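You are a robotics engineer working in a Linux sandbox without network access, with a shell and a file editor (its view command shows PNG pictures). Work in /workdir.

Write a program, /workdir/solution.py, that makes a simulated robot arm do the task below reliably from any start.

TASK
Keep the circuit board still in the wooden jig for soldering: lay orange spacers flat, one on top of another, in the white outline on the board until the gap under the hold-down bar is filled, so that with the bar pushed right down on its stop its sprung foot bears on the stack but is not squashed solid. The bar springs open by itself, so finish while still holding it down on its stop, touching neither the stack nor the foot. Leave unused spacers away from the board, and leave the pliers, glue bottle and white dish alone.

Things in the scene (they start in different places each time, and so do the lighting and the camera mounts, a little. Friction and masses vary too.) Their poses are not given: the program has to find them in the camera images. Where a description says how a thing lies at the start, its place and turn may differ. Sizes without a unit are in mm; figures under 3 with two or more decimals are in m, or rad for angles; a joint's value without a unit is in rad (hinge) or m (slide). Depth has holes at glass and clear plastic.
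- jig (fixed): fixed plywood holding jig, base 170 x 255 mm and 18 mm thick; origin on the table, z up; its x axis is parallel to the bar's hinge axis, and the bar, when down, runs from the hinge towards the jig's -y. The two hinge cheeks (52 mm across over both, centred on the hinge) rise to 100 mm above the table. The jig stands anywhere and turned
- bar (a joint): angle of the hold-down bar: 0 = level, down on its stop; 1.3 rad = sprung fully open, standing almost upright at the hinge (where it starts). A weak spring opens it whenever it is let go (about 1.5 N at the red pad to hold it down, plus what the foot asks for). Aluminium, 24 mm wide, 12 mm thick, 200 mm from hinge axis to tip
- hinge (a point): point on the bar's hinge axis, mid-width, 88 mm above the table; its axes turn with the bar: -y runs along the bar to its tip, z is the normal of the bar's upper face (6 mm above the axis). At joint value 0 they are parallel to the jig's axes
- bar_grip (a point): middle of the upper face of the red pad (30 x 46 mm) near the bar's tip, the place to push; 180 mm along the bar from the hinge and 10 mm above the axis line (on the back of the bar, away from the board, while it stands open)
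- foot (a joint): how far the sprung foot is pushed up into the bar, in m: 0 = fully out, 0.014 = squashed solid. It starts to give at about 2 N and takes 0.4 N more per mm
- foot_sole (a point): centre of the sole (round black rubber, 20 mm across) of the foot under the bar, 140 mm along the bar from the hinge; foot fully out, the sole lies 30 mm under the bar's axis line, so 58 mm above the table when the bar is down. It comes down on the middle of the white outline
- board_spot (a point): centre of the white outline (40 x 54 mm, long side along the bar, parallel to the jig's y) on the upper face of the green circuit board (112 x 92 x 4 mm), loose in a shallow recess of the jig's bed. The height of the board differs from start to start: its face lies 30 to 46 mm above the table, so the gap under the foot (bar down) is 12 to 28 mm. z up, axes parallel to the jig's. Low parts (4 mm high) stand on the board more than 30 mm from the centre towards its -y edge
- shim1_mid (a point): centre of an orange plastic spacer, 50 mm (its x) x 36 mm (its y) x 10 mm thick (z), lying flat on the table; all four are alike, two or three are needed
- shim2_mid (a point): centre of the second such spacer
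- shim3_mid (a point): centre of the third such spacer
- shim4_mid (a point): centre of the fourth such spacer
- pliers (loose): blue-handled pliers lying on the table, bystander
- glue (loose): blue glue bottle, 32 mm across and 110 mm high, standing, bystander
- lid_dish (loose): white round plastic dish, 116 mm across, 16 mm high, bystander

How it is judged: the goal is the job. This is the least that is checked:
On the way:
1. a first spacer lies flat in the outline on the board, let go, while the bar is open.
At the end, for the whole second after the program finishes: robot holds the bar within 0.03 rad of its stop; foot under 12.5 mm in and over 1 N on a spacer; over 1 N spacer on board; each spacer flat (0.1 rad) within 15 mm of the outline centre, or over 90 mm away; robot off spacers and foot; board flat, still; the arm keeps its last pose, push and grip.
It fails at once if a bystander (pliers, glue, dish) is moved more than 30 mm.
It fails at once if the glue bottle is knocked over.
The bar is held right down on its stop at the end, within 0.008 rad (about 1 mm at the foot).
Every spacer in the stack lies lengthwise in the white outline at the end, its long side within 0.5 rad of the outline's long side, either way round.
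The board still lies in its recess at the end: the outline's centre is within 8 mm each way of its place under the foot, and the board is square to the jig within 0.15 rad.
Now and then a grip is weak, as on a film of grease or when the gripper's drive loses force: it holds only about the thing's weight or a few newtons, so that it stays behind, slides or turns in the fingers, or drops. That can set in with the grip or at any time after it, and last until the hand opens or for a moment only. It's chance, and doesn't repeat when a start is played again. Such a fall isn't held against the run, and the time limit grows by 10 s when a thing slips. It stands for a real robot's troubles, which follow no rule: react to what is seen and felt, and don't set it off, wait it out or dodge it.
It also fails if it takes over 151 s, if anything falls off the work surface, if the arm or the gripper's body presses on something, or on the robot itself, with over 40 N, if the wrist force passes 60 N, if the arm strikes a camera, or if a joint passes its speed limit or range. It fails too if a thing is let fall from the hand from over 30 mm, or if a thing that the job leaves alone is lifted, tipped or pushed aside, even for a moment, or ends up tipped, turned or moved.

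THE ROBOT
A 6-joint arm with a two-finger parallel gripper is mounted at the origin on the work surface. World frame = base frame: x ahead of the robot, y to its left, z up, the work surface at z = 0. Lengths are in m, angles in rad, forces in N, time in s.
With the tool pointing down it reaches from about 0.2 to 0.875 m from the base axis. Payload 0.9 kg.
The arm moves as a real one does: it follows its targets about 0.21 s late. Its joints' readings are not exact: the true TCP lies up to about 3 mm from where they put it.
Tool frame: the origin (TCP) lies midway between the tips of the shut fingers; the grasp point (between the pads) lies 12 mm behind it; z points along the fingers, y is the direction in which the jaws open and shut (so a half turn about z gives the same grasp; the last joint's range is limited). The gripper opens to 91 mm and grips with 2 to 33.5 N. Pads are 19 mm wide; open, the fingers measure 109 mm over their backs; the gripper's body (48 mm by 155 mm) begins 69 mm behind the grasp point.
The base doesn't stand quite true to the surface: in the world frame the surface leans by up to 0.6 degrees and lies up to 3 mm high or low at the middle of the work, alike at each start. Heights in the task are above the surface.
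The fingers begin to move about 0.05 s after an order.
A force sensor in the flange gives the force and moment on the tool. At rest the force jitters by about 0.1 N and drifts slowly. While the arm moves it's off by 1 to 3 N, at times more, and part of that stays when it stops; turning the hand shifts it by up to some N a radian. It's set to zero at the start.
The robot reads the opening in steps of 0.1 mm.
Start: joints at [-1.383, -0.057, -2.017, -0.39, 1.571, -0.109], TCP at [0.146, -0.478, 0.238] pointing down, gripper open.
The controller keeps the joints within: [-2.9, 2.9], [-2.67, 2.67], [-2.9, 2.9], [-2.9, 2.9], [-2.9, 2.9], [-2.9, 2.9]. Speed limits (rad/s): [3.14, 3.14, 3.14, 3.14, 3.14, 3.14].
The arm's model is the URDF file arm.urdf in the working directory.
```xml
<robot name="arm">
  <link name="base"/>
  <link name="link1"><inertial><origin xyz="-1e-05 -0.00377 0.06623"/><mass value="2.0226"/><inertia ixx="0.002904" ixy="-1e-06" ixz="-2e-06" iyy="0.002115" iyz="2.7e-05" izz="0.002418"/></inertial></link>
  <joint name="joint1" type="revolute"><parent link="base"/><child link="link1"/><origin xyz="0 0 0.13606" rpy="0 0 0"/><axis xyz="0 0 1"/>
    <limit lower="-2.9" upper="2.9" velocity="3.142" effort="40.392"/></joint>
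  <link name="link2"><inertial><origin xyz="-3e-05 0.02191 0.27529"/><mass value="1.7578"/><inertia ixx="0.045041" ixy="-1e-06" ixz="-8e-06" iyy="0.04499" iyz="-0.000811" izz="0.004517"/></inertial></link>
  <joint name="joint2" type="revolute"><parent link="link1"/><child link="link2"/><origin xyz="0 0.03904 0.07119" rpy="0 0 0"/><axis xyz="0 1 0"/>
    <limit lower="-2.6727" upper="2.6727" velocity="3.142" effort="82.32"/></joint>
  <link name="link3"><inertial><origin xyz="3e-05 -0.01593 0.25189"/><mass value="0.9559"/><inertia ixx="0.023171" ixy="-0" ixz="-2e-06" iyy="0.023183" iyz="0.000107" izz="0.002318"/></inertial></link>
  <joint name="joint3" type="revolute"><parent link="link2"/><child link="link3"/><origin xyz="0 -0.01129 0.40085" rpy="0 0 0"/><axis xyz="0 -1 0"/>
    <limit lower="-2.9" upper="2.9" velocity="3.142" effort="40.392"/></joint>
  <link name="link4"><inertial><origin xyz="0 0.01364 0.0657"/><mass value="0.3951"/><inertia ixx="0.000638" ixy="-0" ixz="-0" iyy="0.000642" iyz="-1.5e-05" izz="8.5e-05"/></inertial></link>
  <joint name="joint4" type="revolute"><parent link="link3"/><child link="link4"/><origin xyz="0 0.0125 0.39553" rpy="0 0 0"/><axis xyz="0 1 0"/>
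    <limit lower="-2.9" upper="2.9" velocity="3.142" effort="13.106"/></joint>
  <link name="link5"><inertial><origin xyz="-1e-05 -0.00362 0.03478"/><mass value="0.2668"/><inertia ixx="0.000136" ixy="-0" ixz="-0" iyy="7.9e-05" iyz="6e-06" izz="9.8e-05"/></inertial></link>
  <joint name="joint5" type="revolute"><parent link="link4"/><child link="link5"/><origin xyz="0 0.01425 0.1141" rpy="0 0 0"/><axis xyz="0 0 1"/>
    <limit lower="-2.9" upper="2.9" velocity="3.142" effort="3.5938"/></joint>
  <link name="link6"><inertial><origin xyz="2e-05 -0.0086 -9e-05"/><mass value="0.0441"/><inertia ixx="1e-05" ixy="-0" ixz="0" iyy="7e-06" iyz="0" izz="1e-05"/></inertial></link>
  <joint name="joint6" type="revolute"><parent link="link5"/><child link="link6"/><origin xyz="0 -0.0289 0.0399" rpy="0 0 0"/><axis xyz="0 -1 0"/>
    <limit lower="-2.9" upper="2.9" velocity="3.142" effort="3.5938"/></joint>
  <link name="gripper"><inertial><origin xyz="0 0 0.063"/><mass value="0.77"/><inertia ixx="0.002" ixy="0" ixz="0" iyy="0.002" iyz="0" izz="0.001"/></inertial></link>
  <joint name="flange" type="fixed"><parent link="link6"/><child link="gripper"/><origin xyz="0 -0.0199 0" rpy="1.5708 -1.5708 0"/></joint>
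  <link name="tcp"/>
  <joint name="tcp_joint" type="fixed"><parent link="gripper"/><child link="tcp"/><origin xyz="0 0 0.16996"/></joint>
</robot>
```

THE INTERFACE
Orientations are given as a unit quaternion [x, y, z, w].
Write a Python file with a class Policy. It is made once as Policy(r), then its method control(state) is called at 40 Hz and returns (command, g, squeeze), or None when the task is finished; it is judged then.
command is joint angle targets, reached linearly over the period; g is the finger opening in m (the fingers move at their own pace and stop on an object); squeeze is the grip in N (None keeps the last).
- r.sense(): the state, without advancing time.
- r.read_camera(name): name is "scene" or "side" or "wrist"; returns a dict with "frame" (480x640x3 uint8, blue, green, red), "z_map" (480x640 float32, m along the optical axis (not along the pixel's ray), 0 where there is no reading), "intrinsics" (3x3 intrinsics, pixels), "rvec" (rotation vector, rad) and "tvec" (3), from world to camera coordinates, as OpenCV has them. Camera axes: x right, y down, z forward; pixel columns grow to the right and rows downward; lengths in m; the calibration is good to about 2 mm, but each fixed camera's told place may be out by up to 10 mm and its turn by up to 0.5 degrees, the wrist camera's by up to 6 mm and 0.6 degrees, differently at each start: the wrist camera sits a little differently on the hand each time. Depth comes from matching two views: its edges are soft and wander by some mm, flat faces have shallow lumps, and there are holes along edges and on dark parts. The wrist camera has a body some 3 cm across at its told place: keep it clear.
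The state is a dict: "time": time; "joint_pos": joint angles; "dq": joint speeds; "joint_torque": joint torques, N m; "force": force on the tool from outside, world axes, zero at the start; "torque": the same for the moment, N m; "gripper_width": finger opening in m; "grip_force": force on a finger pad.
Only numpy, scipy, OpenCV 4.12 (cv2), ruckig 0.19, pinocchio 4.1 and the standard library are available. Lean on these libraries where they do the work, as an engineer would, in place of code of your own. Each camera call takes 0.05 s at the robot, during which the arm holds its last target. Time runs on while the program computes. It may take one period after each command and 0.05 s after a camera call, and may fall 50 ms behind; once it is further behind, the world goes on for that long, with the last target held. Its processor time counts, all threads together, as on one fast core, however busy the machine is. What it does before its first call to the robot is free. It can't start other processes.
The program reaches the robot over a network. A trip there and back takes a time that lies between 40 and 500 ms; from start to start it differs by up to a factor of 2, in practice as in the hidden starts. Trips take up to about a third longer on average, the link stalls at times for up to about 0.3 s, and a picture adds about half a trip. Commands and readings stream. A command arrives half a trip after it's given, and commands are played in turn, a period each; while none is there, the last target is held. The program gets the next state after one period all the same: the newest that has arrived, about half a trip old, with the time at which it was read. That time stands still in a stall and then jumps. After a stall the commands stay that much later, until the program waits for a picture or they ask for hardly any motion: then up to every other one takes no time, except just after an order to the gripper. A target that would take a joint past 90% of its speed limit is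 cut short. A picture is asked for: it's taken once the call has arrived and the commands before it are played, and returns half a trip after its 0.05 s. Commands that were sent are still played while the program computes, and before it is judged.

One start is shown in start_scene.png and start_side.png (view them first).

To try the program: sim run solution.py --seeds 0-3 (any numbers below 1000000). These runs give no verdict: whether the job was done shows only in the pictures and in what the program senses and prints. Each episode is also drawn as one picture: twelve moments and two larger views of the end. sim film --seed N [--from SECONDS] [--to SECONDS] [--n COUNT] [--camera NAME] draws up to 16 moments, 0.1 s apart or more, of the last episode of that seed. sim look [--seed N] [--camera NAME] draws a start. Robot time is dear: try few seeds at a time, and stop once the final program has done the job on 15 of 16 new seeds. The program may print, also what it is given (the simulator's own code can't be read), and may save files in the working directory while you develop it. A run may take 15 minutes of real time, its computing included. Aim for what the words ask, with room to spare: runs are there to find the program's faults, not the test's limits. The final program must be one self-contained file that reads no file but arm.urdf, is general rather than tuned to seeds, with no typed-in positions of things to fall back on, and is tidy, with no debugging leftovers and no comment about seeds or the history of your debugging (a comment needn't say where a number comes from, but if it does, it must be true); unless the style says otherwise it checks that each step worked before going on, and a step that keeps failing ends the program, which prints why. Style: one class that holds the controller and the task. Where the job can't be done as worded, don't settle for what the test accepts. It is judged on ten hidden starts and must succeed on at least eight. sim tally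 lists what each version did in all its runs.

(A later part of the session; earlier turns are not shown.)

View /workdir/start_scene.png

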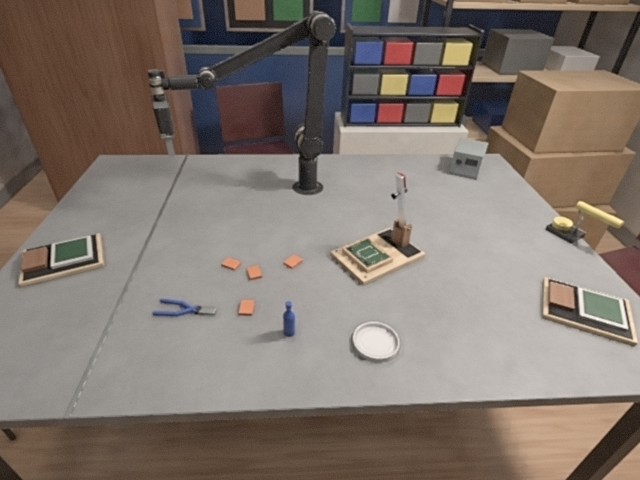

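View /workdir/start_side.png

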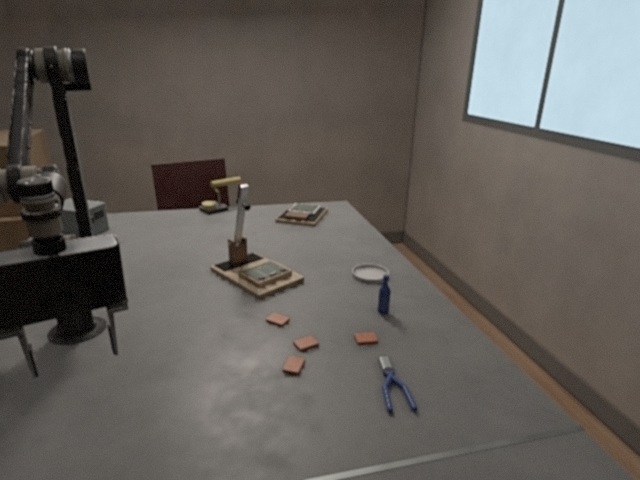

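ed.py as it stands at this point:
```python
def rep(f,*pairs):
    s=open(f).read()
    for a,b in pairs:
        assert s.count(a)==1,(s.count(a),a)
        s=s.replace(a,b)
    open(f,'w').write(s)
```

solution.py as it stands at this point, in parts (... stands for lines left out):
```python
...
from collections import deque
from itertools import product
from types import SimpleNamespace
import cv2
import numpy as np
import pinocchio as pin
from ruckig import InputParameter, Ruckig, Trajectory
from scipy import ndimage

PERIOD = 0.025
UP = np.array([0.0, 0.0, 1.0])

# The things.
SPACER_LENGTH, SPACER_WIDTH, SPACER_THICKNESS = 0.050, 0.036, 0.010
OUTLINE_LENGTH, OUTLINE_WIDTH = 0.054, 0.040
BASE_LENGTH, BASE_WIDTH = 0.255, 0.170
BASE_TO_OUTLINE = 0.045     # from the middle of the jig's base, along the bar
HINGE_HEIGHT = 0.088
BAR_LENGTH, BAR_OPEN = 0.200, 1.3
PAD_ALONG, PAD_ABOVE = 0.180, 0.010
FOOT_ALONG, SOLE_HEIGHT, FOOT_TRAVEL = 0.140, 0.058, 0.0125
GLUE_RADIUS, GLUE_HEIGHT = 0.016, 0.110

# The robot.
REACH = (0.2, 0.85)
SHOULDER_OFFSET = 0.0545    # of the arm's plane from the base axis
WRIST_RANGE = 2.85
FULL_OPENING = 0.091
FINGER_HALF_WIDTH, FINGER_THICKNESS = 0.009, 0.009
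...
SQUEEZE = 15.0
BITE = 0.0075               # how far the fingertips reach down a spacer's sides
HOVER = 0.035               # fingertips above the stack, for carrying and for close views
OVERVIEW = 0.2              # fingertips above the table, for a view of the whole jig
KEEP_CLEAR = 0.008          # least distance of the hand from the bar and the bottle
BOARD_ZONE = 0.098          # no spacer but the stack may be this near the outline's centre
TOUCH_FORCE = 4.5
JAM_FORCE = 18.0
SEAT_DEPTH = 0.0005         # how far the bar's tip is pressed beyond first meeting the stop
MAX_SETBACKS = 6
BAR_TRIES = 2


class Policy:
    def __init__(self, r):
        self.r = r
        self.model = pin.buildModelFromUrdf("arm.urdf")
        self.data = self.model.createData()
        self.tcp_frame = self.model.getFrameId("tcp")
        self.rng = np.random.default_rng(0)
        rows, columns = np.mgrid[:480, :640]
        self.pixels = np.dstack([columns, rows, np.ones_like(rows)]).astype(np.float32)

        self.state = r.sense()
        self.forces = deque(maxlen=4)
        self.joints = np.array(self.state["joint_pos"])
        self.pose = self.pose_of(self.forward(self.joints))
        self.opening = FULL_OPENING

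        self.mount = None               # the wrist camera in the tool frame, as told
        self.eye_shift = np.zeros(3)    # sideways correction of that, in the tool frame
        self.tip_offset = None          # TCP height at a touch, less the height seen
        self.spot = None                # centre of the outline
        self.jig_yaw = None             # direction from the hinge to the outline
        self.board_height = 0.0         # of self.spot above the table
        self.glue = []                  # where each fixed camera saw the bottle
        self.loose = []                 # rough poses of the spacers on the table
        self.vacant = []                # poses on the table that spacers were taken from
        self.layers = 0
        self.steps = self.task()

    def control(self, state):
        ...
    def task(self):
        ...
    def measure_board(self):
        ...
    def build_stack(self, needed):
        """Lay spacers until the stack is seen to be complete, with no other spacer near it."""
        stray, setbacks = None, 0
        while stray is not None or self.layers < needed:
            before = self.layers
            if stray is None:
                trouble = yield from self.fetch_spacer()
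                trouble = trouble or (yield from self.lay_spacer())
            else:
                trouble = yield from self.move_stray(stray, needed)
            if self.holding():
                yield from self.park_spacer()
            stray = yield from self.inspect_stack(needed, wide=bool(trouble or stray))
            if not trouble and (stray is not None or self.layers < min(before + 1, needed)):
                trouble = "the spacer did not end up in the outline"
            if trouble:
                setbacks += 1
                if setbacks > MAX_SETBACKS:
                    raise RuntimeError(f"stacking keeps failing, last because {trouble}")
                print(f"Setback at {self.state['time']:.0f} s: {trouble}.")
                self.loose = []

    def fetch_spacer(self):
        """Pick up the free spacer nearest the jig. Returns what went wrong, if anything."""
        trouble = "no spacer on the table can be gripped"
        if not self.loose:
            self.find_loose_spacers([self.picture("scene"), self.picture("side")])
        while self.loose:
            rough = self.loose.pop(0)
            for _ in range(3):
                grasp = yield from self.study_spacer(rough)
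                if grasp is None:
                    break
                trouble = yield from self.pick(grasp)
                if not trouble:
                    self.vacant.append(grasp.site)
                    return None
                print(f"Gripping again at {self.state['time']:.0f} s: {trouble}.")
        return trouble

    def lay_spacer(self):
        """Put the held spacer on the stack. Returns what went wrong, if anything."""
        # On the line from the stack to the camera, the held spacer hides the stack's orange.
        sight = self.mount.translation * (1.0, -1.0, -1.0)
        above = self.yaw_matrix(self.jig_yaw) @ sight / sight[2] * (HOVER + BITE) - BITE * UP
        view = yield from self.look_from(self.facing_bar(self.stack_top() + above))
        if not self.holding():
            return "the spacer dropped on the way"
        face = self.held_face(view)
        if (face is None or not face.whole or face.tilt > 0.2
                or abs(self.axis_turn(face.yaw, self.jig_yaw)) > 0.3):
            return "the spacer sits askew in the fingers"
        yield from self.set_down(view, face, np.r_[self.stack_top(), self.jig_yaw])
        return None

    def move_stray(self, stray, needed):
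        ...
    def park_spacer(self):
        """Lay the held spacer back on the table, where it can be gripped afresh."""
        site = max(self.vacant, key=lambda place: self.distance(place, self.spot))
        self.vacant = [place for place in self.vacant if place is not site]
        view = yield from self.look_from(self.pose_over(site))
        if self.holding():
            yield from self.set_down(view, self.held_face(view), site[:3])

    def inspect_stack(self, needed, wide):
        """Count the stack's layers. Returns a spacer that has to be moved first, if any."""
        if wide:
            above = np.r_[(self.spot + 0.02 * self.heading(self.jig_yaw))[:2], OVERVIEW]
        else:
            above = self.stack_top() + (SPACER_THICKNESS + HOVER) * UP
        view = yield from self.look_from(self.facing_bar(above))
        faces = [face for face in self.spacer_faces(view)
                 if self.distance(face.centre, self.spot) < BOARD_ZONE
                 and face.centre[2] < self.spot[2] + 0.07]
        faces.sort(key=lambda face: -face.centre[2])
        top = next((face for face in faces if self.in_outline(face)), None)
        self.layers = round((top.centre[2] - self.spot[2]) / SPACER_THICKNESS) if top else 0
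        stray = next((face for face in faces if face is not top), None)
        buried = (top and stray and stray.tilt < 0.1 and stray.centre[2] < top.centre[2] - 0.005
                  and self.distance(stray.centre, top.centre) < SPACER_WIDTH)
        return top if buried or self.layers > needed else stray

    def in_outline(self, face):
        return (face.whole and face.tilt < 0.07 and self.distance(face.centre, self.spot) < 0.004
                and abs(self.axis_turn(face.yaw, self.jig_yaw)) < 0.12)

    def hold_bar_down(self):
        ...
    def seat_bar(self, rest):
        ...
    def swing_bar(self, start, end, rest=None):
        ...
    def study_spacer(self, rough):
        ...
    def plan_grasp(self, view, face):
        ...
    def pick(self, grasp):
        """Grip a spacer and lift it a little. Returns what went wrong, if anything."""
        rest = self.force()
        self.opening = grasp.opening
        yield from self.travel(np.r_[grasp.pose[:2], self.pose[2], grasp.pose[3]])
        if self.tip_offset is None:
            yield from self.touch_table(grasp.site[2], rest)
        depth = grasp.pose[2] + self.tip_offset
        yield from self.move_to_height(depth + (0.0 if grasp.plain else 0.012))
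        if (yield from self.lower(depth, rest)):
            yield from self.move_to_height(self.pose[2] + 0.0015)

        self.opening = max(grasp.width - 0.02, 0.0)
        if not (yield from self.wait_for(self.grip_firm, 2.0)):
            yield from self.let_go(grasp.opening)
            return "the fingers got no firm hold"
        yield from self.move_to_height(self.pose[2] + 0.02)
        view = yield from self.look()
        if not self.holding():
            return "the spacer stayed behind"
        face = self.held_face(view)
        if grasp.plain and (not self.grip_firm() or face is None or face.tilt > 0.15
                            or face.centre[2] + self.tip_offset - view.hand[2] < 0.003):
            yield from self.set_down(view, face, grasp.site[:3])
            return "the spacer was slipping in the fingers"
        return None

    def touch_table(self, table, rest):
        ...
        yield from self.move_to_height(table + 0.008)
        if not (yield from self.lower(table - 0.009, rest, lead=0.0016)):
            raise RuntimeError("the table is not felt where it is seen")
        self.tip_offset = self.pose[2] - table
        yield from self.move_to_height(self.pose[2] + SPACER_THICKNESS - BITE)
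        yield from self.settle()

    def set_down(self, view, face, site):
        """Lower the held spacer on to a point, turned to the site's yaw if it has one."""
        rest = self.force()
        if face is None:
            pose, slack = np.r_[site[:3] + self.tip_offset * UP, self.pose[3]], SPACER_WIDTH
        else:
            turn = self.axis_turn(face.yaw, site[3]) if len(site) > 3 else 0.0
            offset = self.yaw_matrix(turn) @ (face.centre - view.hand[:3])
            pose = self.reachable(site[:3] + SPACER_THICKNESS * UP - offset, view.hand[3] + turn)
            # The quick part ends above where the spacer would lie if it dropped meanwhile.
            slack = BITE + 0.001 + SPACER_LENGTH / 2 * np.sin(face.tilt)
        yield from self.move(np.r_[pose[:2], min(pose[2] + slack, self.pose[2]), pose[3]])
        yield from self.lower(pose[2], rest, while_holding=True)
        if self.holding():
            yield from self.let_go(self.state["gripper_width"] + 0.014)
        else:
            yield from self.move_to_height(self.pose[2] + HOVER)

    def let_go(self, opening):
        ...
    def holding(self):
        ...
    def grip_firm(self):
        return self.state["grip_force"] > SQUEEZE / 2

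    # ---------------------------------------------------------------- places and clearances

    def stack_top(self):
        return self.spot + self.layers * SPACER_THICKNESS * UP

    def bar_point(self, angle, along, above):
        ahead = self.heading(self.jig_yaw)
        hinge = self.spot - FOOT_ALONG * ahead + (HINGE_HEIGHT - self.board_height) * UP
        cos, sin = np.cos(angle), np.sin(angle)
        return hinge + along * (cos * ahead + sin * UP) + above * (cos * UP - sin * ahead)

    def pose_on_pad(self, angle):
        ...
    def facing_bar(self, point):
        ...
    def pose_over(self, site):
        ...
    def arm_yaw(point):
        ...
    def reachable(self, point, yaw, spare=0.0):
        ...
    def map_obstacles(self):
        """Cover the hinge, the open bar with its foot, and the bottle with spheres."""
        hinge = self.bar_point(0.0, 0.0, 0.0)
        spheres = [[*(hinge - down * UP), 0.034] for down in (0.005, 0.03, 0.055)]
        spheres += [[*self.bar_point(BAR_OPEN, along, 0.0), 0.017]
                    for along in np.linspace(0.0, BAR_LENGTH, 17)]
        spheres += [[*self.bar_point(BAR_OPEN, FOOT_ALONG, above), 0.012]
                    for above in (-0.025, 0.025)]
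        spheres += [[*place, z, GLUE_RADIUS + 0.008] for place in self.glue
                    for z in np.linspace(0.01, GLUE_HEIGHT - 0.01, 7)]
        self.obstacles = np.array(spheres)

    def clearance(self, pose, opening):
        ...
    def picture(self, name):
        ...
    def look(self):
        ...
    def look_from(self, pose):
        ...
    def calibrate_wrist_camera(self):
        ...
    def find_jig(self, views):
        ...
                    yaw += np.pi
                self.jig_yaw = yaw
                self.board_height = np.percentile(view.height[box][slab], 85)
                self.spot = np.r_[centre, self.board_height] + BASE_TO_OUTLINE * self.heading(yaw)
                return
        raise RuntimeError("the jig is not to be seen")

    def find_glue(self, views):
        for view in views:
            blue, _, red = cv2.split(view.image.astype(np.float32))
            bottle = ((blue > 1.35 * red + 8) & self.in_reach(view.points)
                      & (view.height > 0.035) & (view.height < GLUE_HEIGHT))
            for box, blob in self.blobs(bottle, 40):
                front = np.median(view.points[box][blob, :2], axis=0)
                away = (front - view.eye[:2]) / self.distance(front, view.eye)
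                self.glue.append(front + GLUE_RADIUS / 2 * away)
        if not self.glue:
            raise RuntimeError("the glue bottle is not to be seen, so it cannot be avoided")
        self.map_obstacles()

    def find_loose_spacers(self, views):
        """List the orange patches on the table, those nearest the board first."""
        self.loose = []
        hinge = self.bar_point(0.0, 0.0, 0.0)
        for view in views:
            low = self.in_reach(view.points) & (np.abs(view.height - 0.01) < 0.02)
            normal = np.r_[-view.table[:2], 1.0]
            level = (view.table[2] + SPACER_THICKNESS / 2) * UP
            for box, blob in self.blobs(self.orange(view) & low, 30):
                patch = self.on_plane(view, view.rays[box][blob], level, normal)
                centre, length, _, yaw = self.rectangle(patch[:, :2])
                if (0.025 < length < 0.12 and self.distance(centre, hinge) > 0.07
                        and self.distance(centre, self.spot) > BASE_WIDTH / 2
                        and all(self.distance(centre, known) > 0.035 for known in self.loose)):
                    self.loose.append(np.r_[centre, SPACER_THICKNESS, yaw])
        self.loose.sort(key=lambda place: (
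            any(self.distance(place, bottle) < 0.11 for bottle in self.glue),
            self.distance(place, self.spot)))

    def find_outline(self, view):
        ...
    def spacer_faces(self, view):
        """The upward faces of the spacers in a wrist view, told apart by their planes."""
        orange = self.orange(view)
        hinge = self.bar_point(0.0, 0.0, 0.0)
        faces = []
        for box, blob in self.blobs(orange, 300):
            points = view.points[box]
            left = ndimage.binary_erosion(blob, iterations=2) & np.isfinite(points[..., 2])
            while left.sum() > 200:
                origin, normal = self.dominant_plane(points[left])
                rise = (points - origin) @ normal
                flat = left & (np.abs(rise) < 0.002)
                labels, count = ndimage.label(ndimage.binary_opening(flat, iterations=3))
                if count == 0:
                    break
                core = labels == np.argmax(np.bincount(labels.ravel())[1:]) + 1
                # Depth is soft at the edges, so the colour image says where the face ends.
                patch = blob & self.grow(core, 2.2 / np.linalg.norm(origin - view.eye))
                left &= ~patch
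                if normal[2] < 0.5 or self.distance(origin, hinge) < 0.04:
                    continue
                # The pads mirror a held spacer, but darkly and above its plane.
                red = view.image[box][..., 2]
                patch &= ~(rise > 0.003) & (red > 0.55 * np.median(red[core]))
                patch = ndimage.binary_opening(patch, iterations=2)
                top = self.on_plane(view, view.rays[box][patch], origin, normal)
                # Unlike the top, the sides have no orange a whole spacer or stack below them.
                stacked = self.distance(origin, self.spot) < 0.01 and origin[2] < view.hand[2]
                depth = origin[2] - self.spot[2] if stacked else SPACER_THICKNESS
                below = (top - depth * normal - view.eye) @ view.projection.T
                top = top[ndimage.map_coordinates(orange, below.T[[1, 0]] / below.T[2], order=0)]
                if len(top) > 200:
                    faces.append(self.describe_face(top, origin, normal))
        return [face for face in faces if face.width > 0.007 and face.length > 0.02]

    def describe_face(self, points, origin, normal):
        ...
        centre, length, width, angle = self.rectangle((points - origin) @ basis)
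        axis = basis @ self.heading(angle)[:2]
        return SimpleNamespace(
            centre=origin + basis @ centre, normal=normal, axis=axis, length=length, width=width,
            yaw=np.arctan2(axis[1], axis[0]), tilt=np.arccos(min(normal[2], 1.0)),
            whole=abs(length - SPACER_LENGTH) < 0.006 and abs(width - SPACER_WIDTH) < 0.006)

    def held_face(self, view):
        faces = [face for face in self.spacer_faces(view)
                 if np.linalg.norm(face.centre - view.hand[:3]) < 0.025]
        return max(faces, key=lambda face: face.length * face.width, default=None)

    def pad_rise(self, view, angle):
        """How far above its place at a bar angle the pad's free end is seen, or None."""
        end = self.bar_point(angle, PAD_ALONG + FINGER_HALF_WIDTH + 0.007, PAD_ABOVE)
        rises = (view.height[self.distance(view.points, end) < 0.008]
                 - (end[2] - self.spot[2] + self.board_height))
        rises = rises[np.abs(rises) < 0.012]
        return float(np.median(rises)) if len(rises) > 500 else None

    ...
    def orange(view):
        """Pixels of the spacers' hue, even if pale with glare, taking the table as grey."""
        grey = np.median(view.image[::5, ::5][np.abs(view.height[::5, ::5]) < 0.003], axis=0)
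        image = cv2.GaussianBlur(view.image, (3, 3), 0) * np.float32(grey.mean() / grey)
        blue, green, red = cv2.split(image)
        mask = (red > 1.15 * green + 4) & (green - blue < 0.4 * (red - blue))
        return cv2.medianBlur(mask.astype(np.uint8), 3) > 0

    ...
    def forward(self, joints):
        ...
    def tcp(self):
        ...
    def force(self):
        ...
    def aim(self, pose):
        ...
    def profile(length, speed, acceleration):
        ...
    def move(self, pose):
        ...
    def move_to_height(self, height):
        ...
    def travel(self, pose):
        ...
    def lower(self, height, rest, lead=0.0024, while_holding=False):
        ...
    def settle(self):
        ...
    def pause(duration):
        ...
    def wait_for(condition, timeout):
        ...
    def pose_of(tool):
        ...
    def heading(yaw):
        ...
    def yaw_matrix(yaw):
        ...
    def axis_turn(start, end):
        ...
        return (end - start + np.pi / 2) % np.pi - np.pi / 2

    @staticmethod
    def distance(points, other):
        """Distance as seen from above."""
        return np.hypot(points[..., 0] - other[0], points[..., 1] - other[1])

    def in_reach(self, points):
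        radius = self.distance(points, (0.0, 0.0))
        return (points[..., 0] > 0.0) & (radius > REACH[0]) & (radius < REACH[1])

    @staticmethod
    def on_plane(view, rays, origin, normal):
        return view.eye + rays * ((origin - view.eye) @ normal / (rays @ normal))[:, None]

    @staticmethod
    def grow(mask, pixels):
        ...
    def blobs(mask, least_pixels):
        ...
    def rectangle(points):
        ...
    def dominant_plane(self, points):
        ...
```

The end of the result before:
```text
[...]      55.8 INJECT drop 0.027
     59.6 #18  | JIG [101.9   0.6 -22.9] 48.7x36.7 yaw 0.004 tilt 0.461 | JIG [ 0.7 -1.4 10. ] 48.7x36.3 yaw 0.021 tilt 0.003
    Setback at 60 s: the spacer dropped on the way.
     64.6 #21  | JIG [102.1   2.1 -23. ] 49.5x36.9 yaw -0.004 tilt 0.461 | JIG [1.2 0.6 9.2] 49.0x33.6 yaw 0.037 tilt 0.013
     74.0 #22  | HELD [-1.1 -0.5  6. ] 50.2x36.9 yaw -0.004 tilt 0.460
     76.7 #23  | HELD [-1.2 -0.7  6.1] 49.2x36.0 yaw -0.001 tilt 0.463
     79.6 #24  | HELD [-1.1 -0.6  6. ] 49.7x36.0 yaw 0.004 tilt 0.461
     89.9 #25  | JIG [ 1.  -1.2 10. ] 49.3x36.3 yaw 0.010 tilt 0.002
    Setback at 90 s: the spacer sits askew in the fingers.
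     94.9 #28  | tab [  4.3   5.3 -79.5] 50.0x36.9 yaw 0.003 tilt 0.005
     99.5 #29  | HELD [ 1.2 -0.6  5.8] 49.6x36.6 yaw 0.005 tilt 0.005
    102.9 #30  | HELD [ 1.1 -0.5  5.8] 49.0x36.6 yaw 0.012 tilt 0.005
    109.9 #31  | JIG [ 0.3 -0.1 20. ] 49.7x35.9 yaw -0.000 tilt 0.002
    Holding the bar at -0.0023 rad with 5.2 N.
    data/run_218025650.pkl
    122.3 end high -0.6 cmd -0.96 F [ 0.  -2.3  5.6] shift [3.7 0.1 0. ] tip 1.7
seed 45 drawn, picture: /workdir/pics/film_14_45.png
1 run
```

```bash
cd /workdir; cat > off.py <<'E'
import pickle,glob,os,numpy as np,cv2,solution as S
np.set_printoptions(precision=2,suppress=True,linewidth=170)
class R:
    def __init__(s,f): s.f=f; s.d=pickle.load(open(f,'rb')); s.i=0
    def sense(s): return s.d['log'][0][0]
    def shot(s,i): return pickle.load(open(s.f+'.%d'%i,'rb'))
    def read_camera(s,n): return s.shot(s.i)[2]
def load(f):
    r=R(f); p=S.Policy(r); p.calibrate_wrist_camera(); d=r.d
    p.spot,p.jig_yaw,p.board_height,p.tip_offset,p.glue=d['spot'],d['yaw'],d['h'],d['tip'],d['glue']; p.map_obstacles(); return p
def view(p,i): p.r.i=i; return p.picture(p.r.shot(i)[0])
runs=sorted(glob.glob('data/run_*.pkl'),key=os.path.getmtime)
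E
cat > v4.py <<'E'
from off import *
ims=[]
for f in runs:
    p=load(f); out=[]
    for i in (4,5,6):
        v=view(p,i); grey=np.median(v.image[abs(v.height)<.003],0); im=cv2.GaussianBlur(v.image,(3,3),0)*np.float32(grey.mean()/grey)
        res=[]
        for I in (im,cv2.GaussianBlur(v.image,(3,3),0).astype('f4')):
            b,g,r=cv2.split(I); hu=(g-b)/np.maximum(r-b,1); a=r/(g+1)
            if i==4: m=(abs(v.height-p.board_height)<.003)&(a>1.08)&(p.distance(v.points,p.spot)<.08)
            else: m=(a>1.35)&(p.distance(v.points,v.hand)<.015)
            m=cv2.erode(m.astype('u1'),np.ones((3,3)))>0
            if m.any(): res.append(np.percentile(hu[m],[5,95]))
        if m.any(): out+=['rim' if i==4 else 'sp',*res,np.percentile(a[m],[5,95])]
    print(f[-10:],grey,*out)
    for i in (1,2):
        v=view(p,i); m=(p.distance(v.points,p.glue[0])<.03)&(v.height>.035); b,g,r=v.image[m].T.astype(float); print('   glue',m.sum(),(b>1.35*r+8).sum(),np.median(v.image[m],0),end='')
    print()
p=load('data/run_217779133.pkl')
for i in (15,16,25):
    v=view(p,i); im=v.image.copy(); cv2.drawContours(im,cv2.findContours(p.orange(v).astype('u1'),cv2.RETR_LIST,1)[0],-1,(255,0,0)); ims.append(cv2.resize(im[150:470,190:510],None,fx=2,fy=2))
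cv2.imwrite('m.png',np.hstack(ims))
E
python3 v4.py
```

View /workdir/m.png

```text
251235.pkl [119. 123. 128.] rim [0.5  0.63] [0.48 0.61] [1.13 1.27] sp [0.36 0.37] [0.34 0.36] [1.56 1.63] sp [0.32 0.37] [0.31 0.36] [1.6  1.66]
   glue 208 160 [124.  83.  71.]   glue 211 117 [91. 62. 56.]
379065.pkl [125. 128. 130.] rim [0.47 0.65] [0.47 0.64] [1.17 1.28] sp [0.29 0.3 ] [0.28 0.3 ] [1.68 1.72] sp [0.25 0.29] [0.26 0.29] [1.66 1.75]
   glue 209 16 [93. 73. 69.]   glue 219 136 [134.  96.  84.]
384589.pkl [113. 118. 123.] rim [0.45 0.67] [0.45 0.64] [1.17 1.28] sp [0.33 0.35] [0.34 0.35] [1.57 1.64] sp [0.32 0.36] [0.32 0.36] [1.54 1.79]
   glue 198 0 [95. 75. 71.]   glue 189 135 [73. 47. 40.]
423406.pkl [119. 122. 128.] rim [0.56 0.71] [0.51 0.65] [1.14 1.22] sp [0.27 0.29] [0.27 0.28] [1.54 1.63] sp [0.26 0.31] [0.25 0.29] [1.48 1.9 ]
   glue 205 166 [100.  64.  56.]   glue 172 147 [76. 48. 41.]
438523.pkl [118. 119. 123.] rim [0.53 0.7 ] [0.49 0.65] [1.16 1.24] sp [0.33 0.35] [0.32 0.33] [1.63 1.68] sp [0.3  0.35] [0.28 0.33] [1.44 1.77]
   glue 222 172 [148. 100.  84.]   glue 195 98 [63. 44. 39.]
779133.pkl [120. 121. 125.] rim [0.54 0.71] [0.5  0.67] [1.16 1.24] sp [0.35 0.37] [0.33 0.35] [1.51 1.57] sp [0.34 0.37] [0.33 0.35] [1.55 1.62]
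   glue 243 205 [163. 109.  95.]   glue 223 18 [96. 74. 71.]
897173.pkl [111. 113. 115.] rim [0.46 0.66] [0.48 0.66] [1.17 1.26] sp [0.28 0.3 ] [0.29 0.31] [1.69 1.73] sp [0.29 0.31] [0.29 0.31] [1.71 1.76]
   glue 217 179 [110.  75.  62.]   glue 183 171 [107.  71.  59.]
025650.pkl [121. 124. 126.] rim [0.56 0.67] [0.55 0.66] [1.14 1.22] sp [0.29 0.3 ] [0.29 0.3 ] [1.68 1.72] sp [0.26 0.3 ] [0.27 0.3 ] [1.65 1.75]
   glue 217 148 [97. 66. 57.]   glue 204 145 [93.5 63.  54. ]
```

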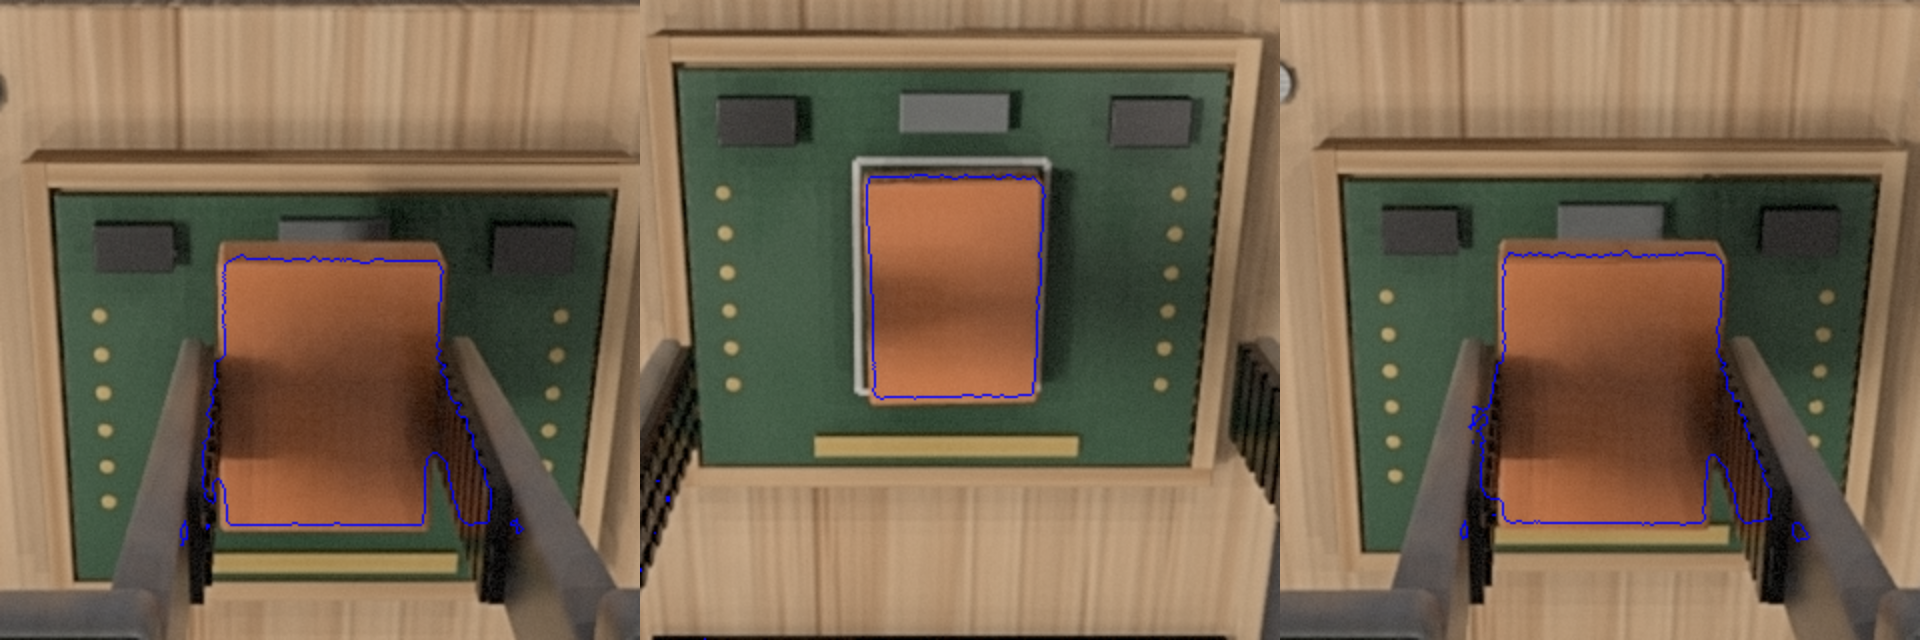

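```bash
cd /workdir; python3 - <<'E'
from ed import rep
s=open('solution.py').read()
def swap(s,a,b,new): i=s.index(a); j=s.index(b); return s[:i]+new+s[j:]
s=swap(s,"    def find_glue","    def find_loose",'''    def find_glue(self, views):
        """The bottle is whatever stands tall on the table apart from the jig."""
        for view in views:
            tall = ((view.height > 0.04) & (view.height < GLUE_HEIGHT)
                    & self.in_reach(view.points, beyond=0.1) & ~self.over_jig(view.points, 0.03))
            for box, blob in self.blobs(tall, 60):
                self.glue.append(np.median(view.points[box][blob, :2], axis=0))
        self.map_obstacles()

''')
s=swap(s,"    def fetch_spacer","    def inspect_stack",'''    def fetch_spacer(self, missing):
        """Get a square hold of a spacer from the table. Returns what went wrong, if anything."""
        if not self.loose:
            self.find_loose_spacers([self.picture("scene"), self.picture("side")])
        for _ in range(GRIP_TRIES):
            if not self.loose:
                break
            rough = self.loose.pop(0)
            grasp = yield from self.study_spacer(rough)
            # One that has fallen awkwardly takes a second grip, so it is used if time allows.
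            hurried = self.state["time"] + (missing + 2) * TIME_PER_SPACER > TIME_LIMIT
            if grasp is None or (not grasp.plain and hurried and len(self.loose) >= missing):
                continue
            trouble = yield from self.pick(grasp)
            if trouble:
                print(f"Gripping again at {self.state['time']:.0f} s: {trouble}.")
                self.loose.insert(0, rough)
            elif self.held_square:
                return None
            else:
                self.loose.insert(0, (yield from self.park_spacer()))
        return "no spacer on the table could be gripped"

    def lay_spacer(self):
        """Put the held spacer on the stack. Returns what went wrong, if anything."""
        # On the line from the stack to the camera, the held spacer hides the stack's orange.
        sight = self.mount.translation * (1.0, -1.0, -1.0)
        above = self.yaw_matrix(self.jig_yaw) @ sight / sight[2] * (HOVER + BITE) - BITE * UP
        view = yield from self.look_from(self.facing_bar(self.stack_top() + above))
        if not self.holding():
            return "the spacer dropped on the way"
        face = self.check_held(view)
        if not self.held_square:
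            return "the spacer sits askew in the fingers"
        yield from self.set_down(view, face, self.stack_top(), self.jig_yaw)
        return None

    def move_stray(self, stray, needed):
        """Pick up a misplaced spacer and stack it if it can be. Returns what went wrong."""
        grasp = yield from self.study_spacer(np.r_[stray.centre, stray.yaw])
        if grasp is None:
            return "a misplaced spacer on the jig cannot be gripped"
        trouble = yield from self.pick(grasp)
        if trouble or not self.held_square:
            return trouble
        other = yield from self.inspect_stack(needed, wide=True)
        if other is None and self.layers < needed:
            return (yield from self.lay_spacer())
        return None

    def park_spacer(self):
        """Lay the held spacer where one was taken from the table, and return that site."""
        if not self.vacant:
            raise RuntimeError("no free place is known to put a spacer down")
        site = self.vacant.pop()
        view = yield from self.look_from(self.pose_over(site))
        if self.holding():
            yield from self.set_down(view, self.check_held(view), site[:3])
        return site

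''')
s=swap(s,"    def held_face","    def pad_rise",'''    def check_held(self, view):
        """Return the held spacer's face, if seen, and note whether it can be stacked so."""
        faces = [face for face in self.spacer_faces(view)
                 if np.linalg.norm(face.centre - view.hand[:3]) < 0.025]
        face = max(faces, key=lambda face: face.length * face.width, default=None)
        self.held_square = (face is not None and face.whole and face.tilt < 0.2
                            and abs(self.axis_turn(face.yaw, view.hand[3])) < 0.3)
        return face

''')
open('solution.py','w').write(s)
rep('solution.py',
("self.fetch_spacer()","self.fetch_spacer(needed - self.layers)"),
("BAR_TRIES = 2\n","GRIP_TRIES = 8\nBAR_TRIES = 2\nTIME_LIMIT, TIME_PER_SPACER = 151.0, 22.0\n"),
("        self.layers = 0\n","        self.layers = 0                 # spacers seen to lie in the outline\n        self.held_square = False\n"),
("""        face = self.held_face(view)
        if grasp.plain and (not self.grip_firm() or face is None or face.tilt > 0.15
                            or face.centre[2] + self.tip_offset - view.hand[2] < 0.003):
            yield from self.set_down(view, face, grasp.site[:3])
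            return "the spacer was slipping in the fingers"
""","""        face = self.check_held(view)
        if grasp.plain:
            if (not self.grip_firm() or face is None or face.tilt > 0.15
                    or face.centre[2] + self.tip_offset - view.hand[2] < 0.003):
                yield from self.set_down(view, face, grasp.site[:3])
                return "the spacer was slipping in the fingers"
            roomy = not self.over_jig(grasp.site[:3], 0.04)
            self.vacant.insert(len(self.vacant) if roomy else 0, grasp.site)
"""),
('''    def set_down(self, view, face, site):
        """Lower the held spacer on to a point, turned to the site's yaw if it has one."""''','''    def set_down(self, view, face, point, yaw=None):
        """Lower the held spacer on to a point, lengthwise to `yaw` if given, and let go."""'''),
("np.r_[site[:3] + self.tip_offset * UP","np.r_[point + self.tip_offset * UP"),
("self.axis_turn(face.yaw, site[3]) if len(site) > 3 else 0.0","0.0 if yaw is None else self.axis_turn(face.yaw, yaw)"),
("self.reachable(site[:3] + SPACER","self.reachable(point + SPACER"),
("""        mask = (red > 1.15 * green + 4) & (green - blue < 0.4 * (red - blue))
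        return cv2.medianBlur(mask.astype""","""        pale = (red > 1.15 * green + 4) & (green - blue < 0.42 * (red - blue))
        vivid = (red > 1.33 * green + 4) & (green - blue < 0.52 * (red - blue))
        return cv2.medianBlur((pale | vivid).astype"""),
("""    def in_reach(self, points):
        radius = self.distance(points, (0.0, 0.0))
        return (points[..., 0] > 0.0) & (radius > REACH[0]) & (radius < REACH[1])
""","""    def in_reach(self, points, beyond=0.0):
        radius = self.distance(points, (0.0, 0.0))
        return (points[..., 0] > 0.0) & (radius > REACH[0]) & (radius < REACH[1] + beyond)
"""),
("""    def bar_point(""","""    def from_outline(self, points):
        \"\"\"Points as (along the bar, across it, up) from the outline's centre.\"\"\"
        return np.moveaxis((points - self.spot) @ self.yaw_matrix(self.jig_yaw), -1, 0)

    def over_jig(self, points, margin):
        along, across, _ = self.from_outline(points)
        return ((np.abs(along + BASE_TO_OUTLINE) < BASE_LENGTH / 2 + margin)
                & (np.abs(across) < BASE_WIDTH / 2 + margin))

    def on_wood(self, points):
        \"\"\"Which points belong to the jig's base, bed or cheeks, whose hue is near orange.\"\"\"
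        along, across, up = self.from_outline(points)
        base = self.over_jig(points, 0.0) & (up + self.board_height < BASE_THICKNESS + 0.004)
        bed = (BED_ALONG[0] < along) & (along < BED_ALONG[1]) & (np.abs(across) < BED_ACROSS)
        return base | (bed & (up < 0.004)) | (np.hypot(along + FOOT_ALONG, across) < 0.04)

    def bar_point("""),
("BASE_LENGTH, BASE_WIDTH = 0.255, 0.170\n","BASE_LENGTH, BASE_WIDTH, BASE_THICKNESS = 0.255, 0.170, 0.018\n"),
("HINGE_HEIGHT = 0.088\n","BED_ALONG, BED_ACROSS = (-0.070, 0.057), 0.068   # about the outline, with its blurred edges\nHINGE_HEIGHT = 0.088\n"),
("""        hinge = self.bar_point(0.0, 0.0, 0.0)
        faces = []""","        faces = []"),
("""            left = ndimage.binary_erosion(blob, iterations=2) & np.isfinite(points[..., 2])
""","""            left = (ndimage.binary_erosion(blob, iterations=2) & np.isfinite(points[..., 2])
                    & ~self.on_wood(points))
"""),
(" or self.distance(origin, hinge) < 0.04:",":"),
("self.spot) < 0.004","self.spot) < 0.005"),
("0.55 * np.median(red","0.45 * np.median(red"),
("""            if self.holding():
                yield from self.park_spacer()
""","""            if self.holding():
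                self.loose.append((yield from self.park_spacer()))
"""),
)
E
cat > v5.py <<'E'
from off import *
import sys,collections
A=collections.defaultdict(list)
for f in runs:
    p=load(f); vs=[view(p,1),view(p,2)]; p.glue=[]; p.find_glue(vs); n=[]
    for x in (vs[:1],vs[1:],vs): p.find_loose_spacers(x); n.append(len(p.loose))
    q=load(f); e=[]
    for x in vs:
        try: q.find_jig([x]); e.append(((q.spot-p.spot)*1e3).round()); e.append(round(p.axis_turn(p.jig_yaw,q.jig_yaw),2))
        except RuntimeError: e.append('NOJIG')
    print(f[-10:],n,(np.ravel(p.glue)*1e3).round(),*e)
    for i in range(3,p.r.d['n']):
        if p.r.shot(i)[0]!='wrist': continue
        v=view(p,i)
        for c in p.spacer_faces(v):
            if np.linalg.norm(c.centre-v.hand[:3])<.025:k='held'
            elif p.distance(c.centre,p.spot)<.098:k='jig'
            elif p.distance(c.centre,v.hand)<.04:k='tab'
            else: continue
            if min(p.r.d['log'],key=lambda l:abs(l[0]['time']-p.r.shot(i)[1]))[2]==0: continue
            A[k].append([c.length*1e3,c.width*1e3])
            if abs(c.length-.05)>.003 or abs(c.width-.036)>.003: print('   ',i,k,A[k][-1],(c.centre-p.spot)*1e3)
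for k in A: print(k,len(A[k]),np.percentile(A[k],[0,10,50,90,100],axis=0).T.ravel())
E
python3 v5.py
```

```text
251235.pkl [4, 4, 4] [758. -82. 754. -86.] [-2.  9.  1.] 0.0 NOJIG
379065.pkl [3, 4, 4] [ 817. -109.  813. -110.] [-14.  -0.   4.] -0.01 NOJIG
384589.pkl [4, 4, 4] [749. -85. 736. -86.] [-7. 10. -5.] 0.0 [12. 14. -6.] -0.05
423406.pkl [4, 4, 4] [ 786. -122.  769. -123.] [-1. -7.  1.] 0.02 [-7. 14.  2.] 0.03
438523.pkl [4, 4, 4] [781. -60. 777. -63.] [-8.  2. -1.] 0.01 [ 7. 23. -2.] -0.01
779133.pkl [4, 4, 4] [ 804. -103.  797. -106.] [-10.  10.  -1.] -0.02 NOJIG
    7 jig [36.16170120239258, 10.100522994995117] [  9.13 -78.6   37.55]
    19 jig [55.43424987792969, 38.531639099121094] [  0.11 -38.28  16.2 ]
    19 jig [31.20009994506836, 20.778514862060547] [-1.36  7.25 10.23]
    23 jig [36.340641021728516, 8.44467544555664] [ -0.72 -23.64  10.14]
897173.pkl [4, 4, 4] [805. -68. 802. -72.] [-10.   4.   1.] -0.04 NOJIG
    11 held [55.21485900878906, 36.976654052734375] [-11.74 -11.07 164.79]
025650.pkl [4, 4, 4] [768. -71. 756. -69.] [-15.   3.   2.] -0.02 NOJIG
tab 31 [49.65 49.83 50.2  51.07 51.17 36.67 36.81 37.02 37.44 37.81]
held 55 [48.11 49.18 49.95 50.77 55.21 35.71 36.19 36.66 37.26 38.13]
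jig 34 [31.2  47.97 49.1  50.63 55.43  8.44 34.24 36.33 37.18 38.53]
```

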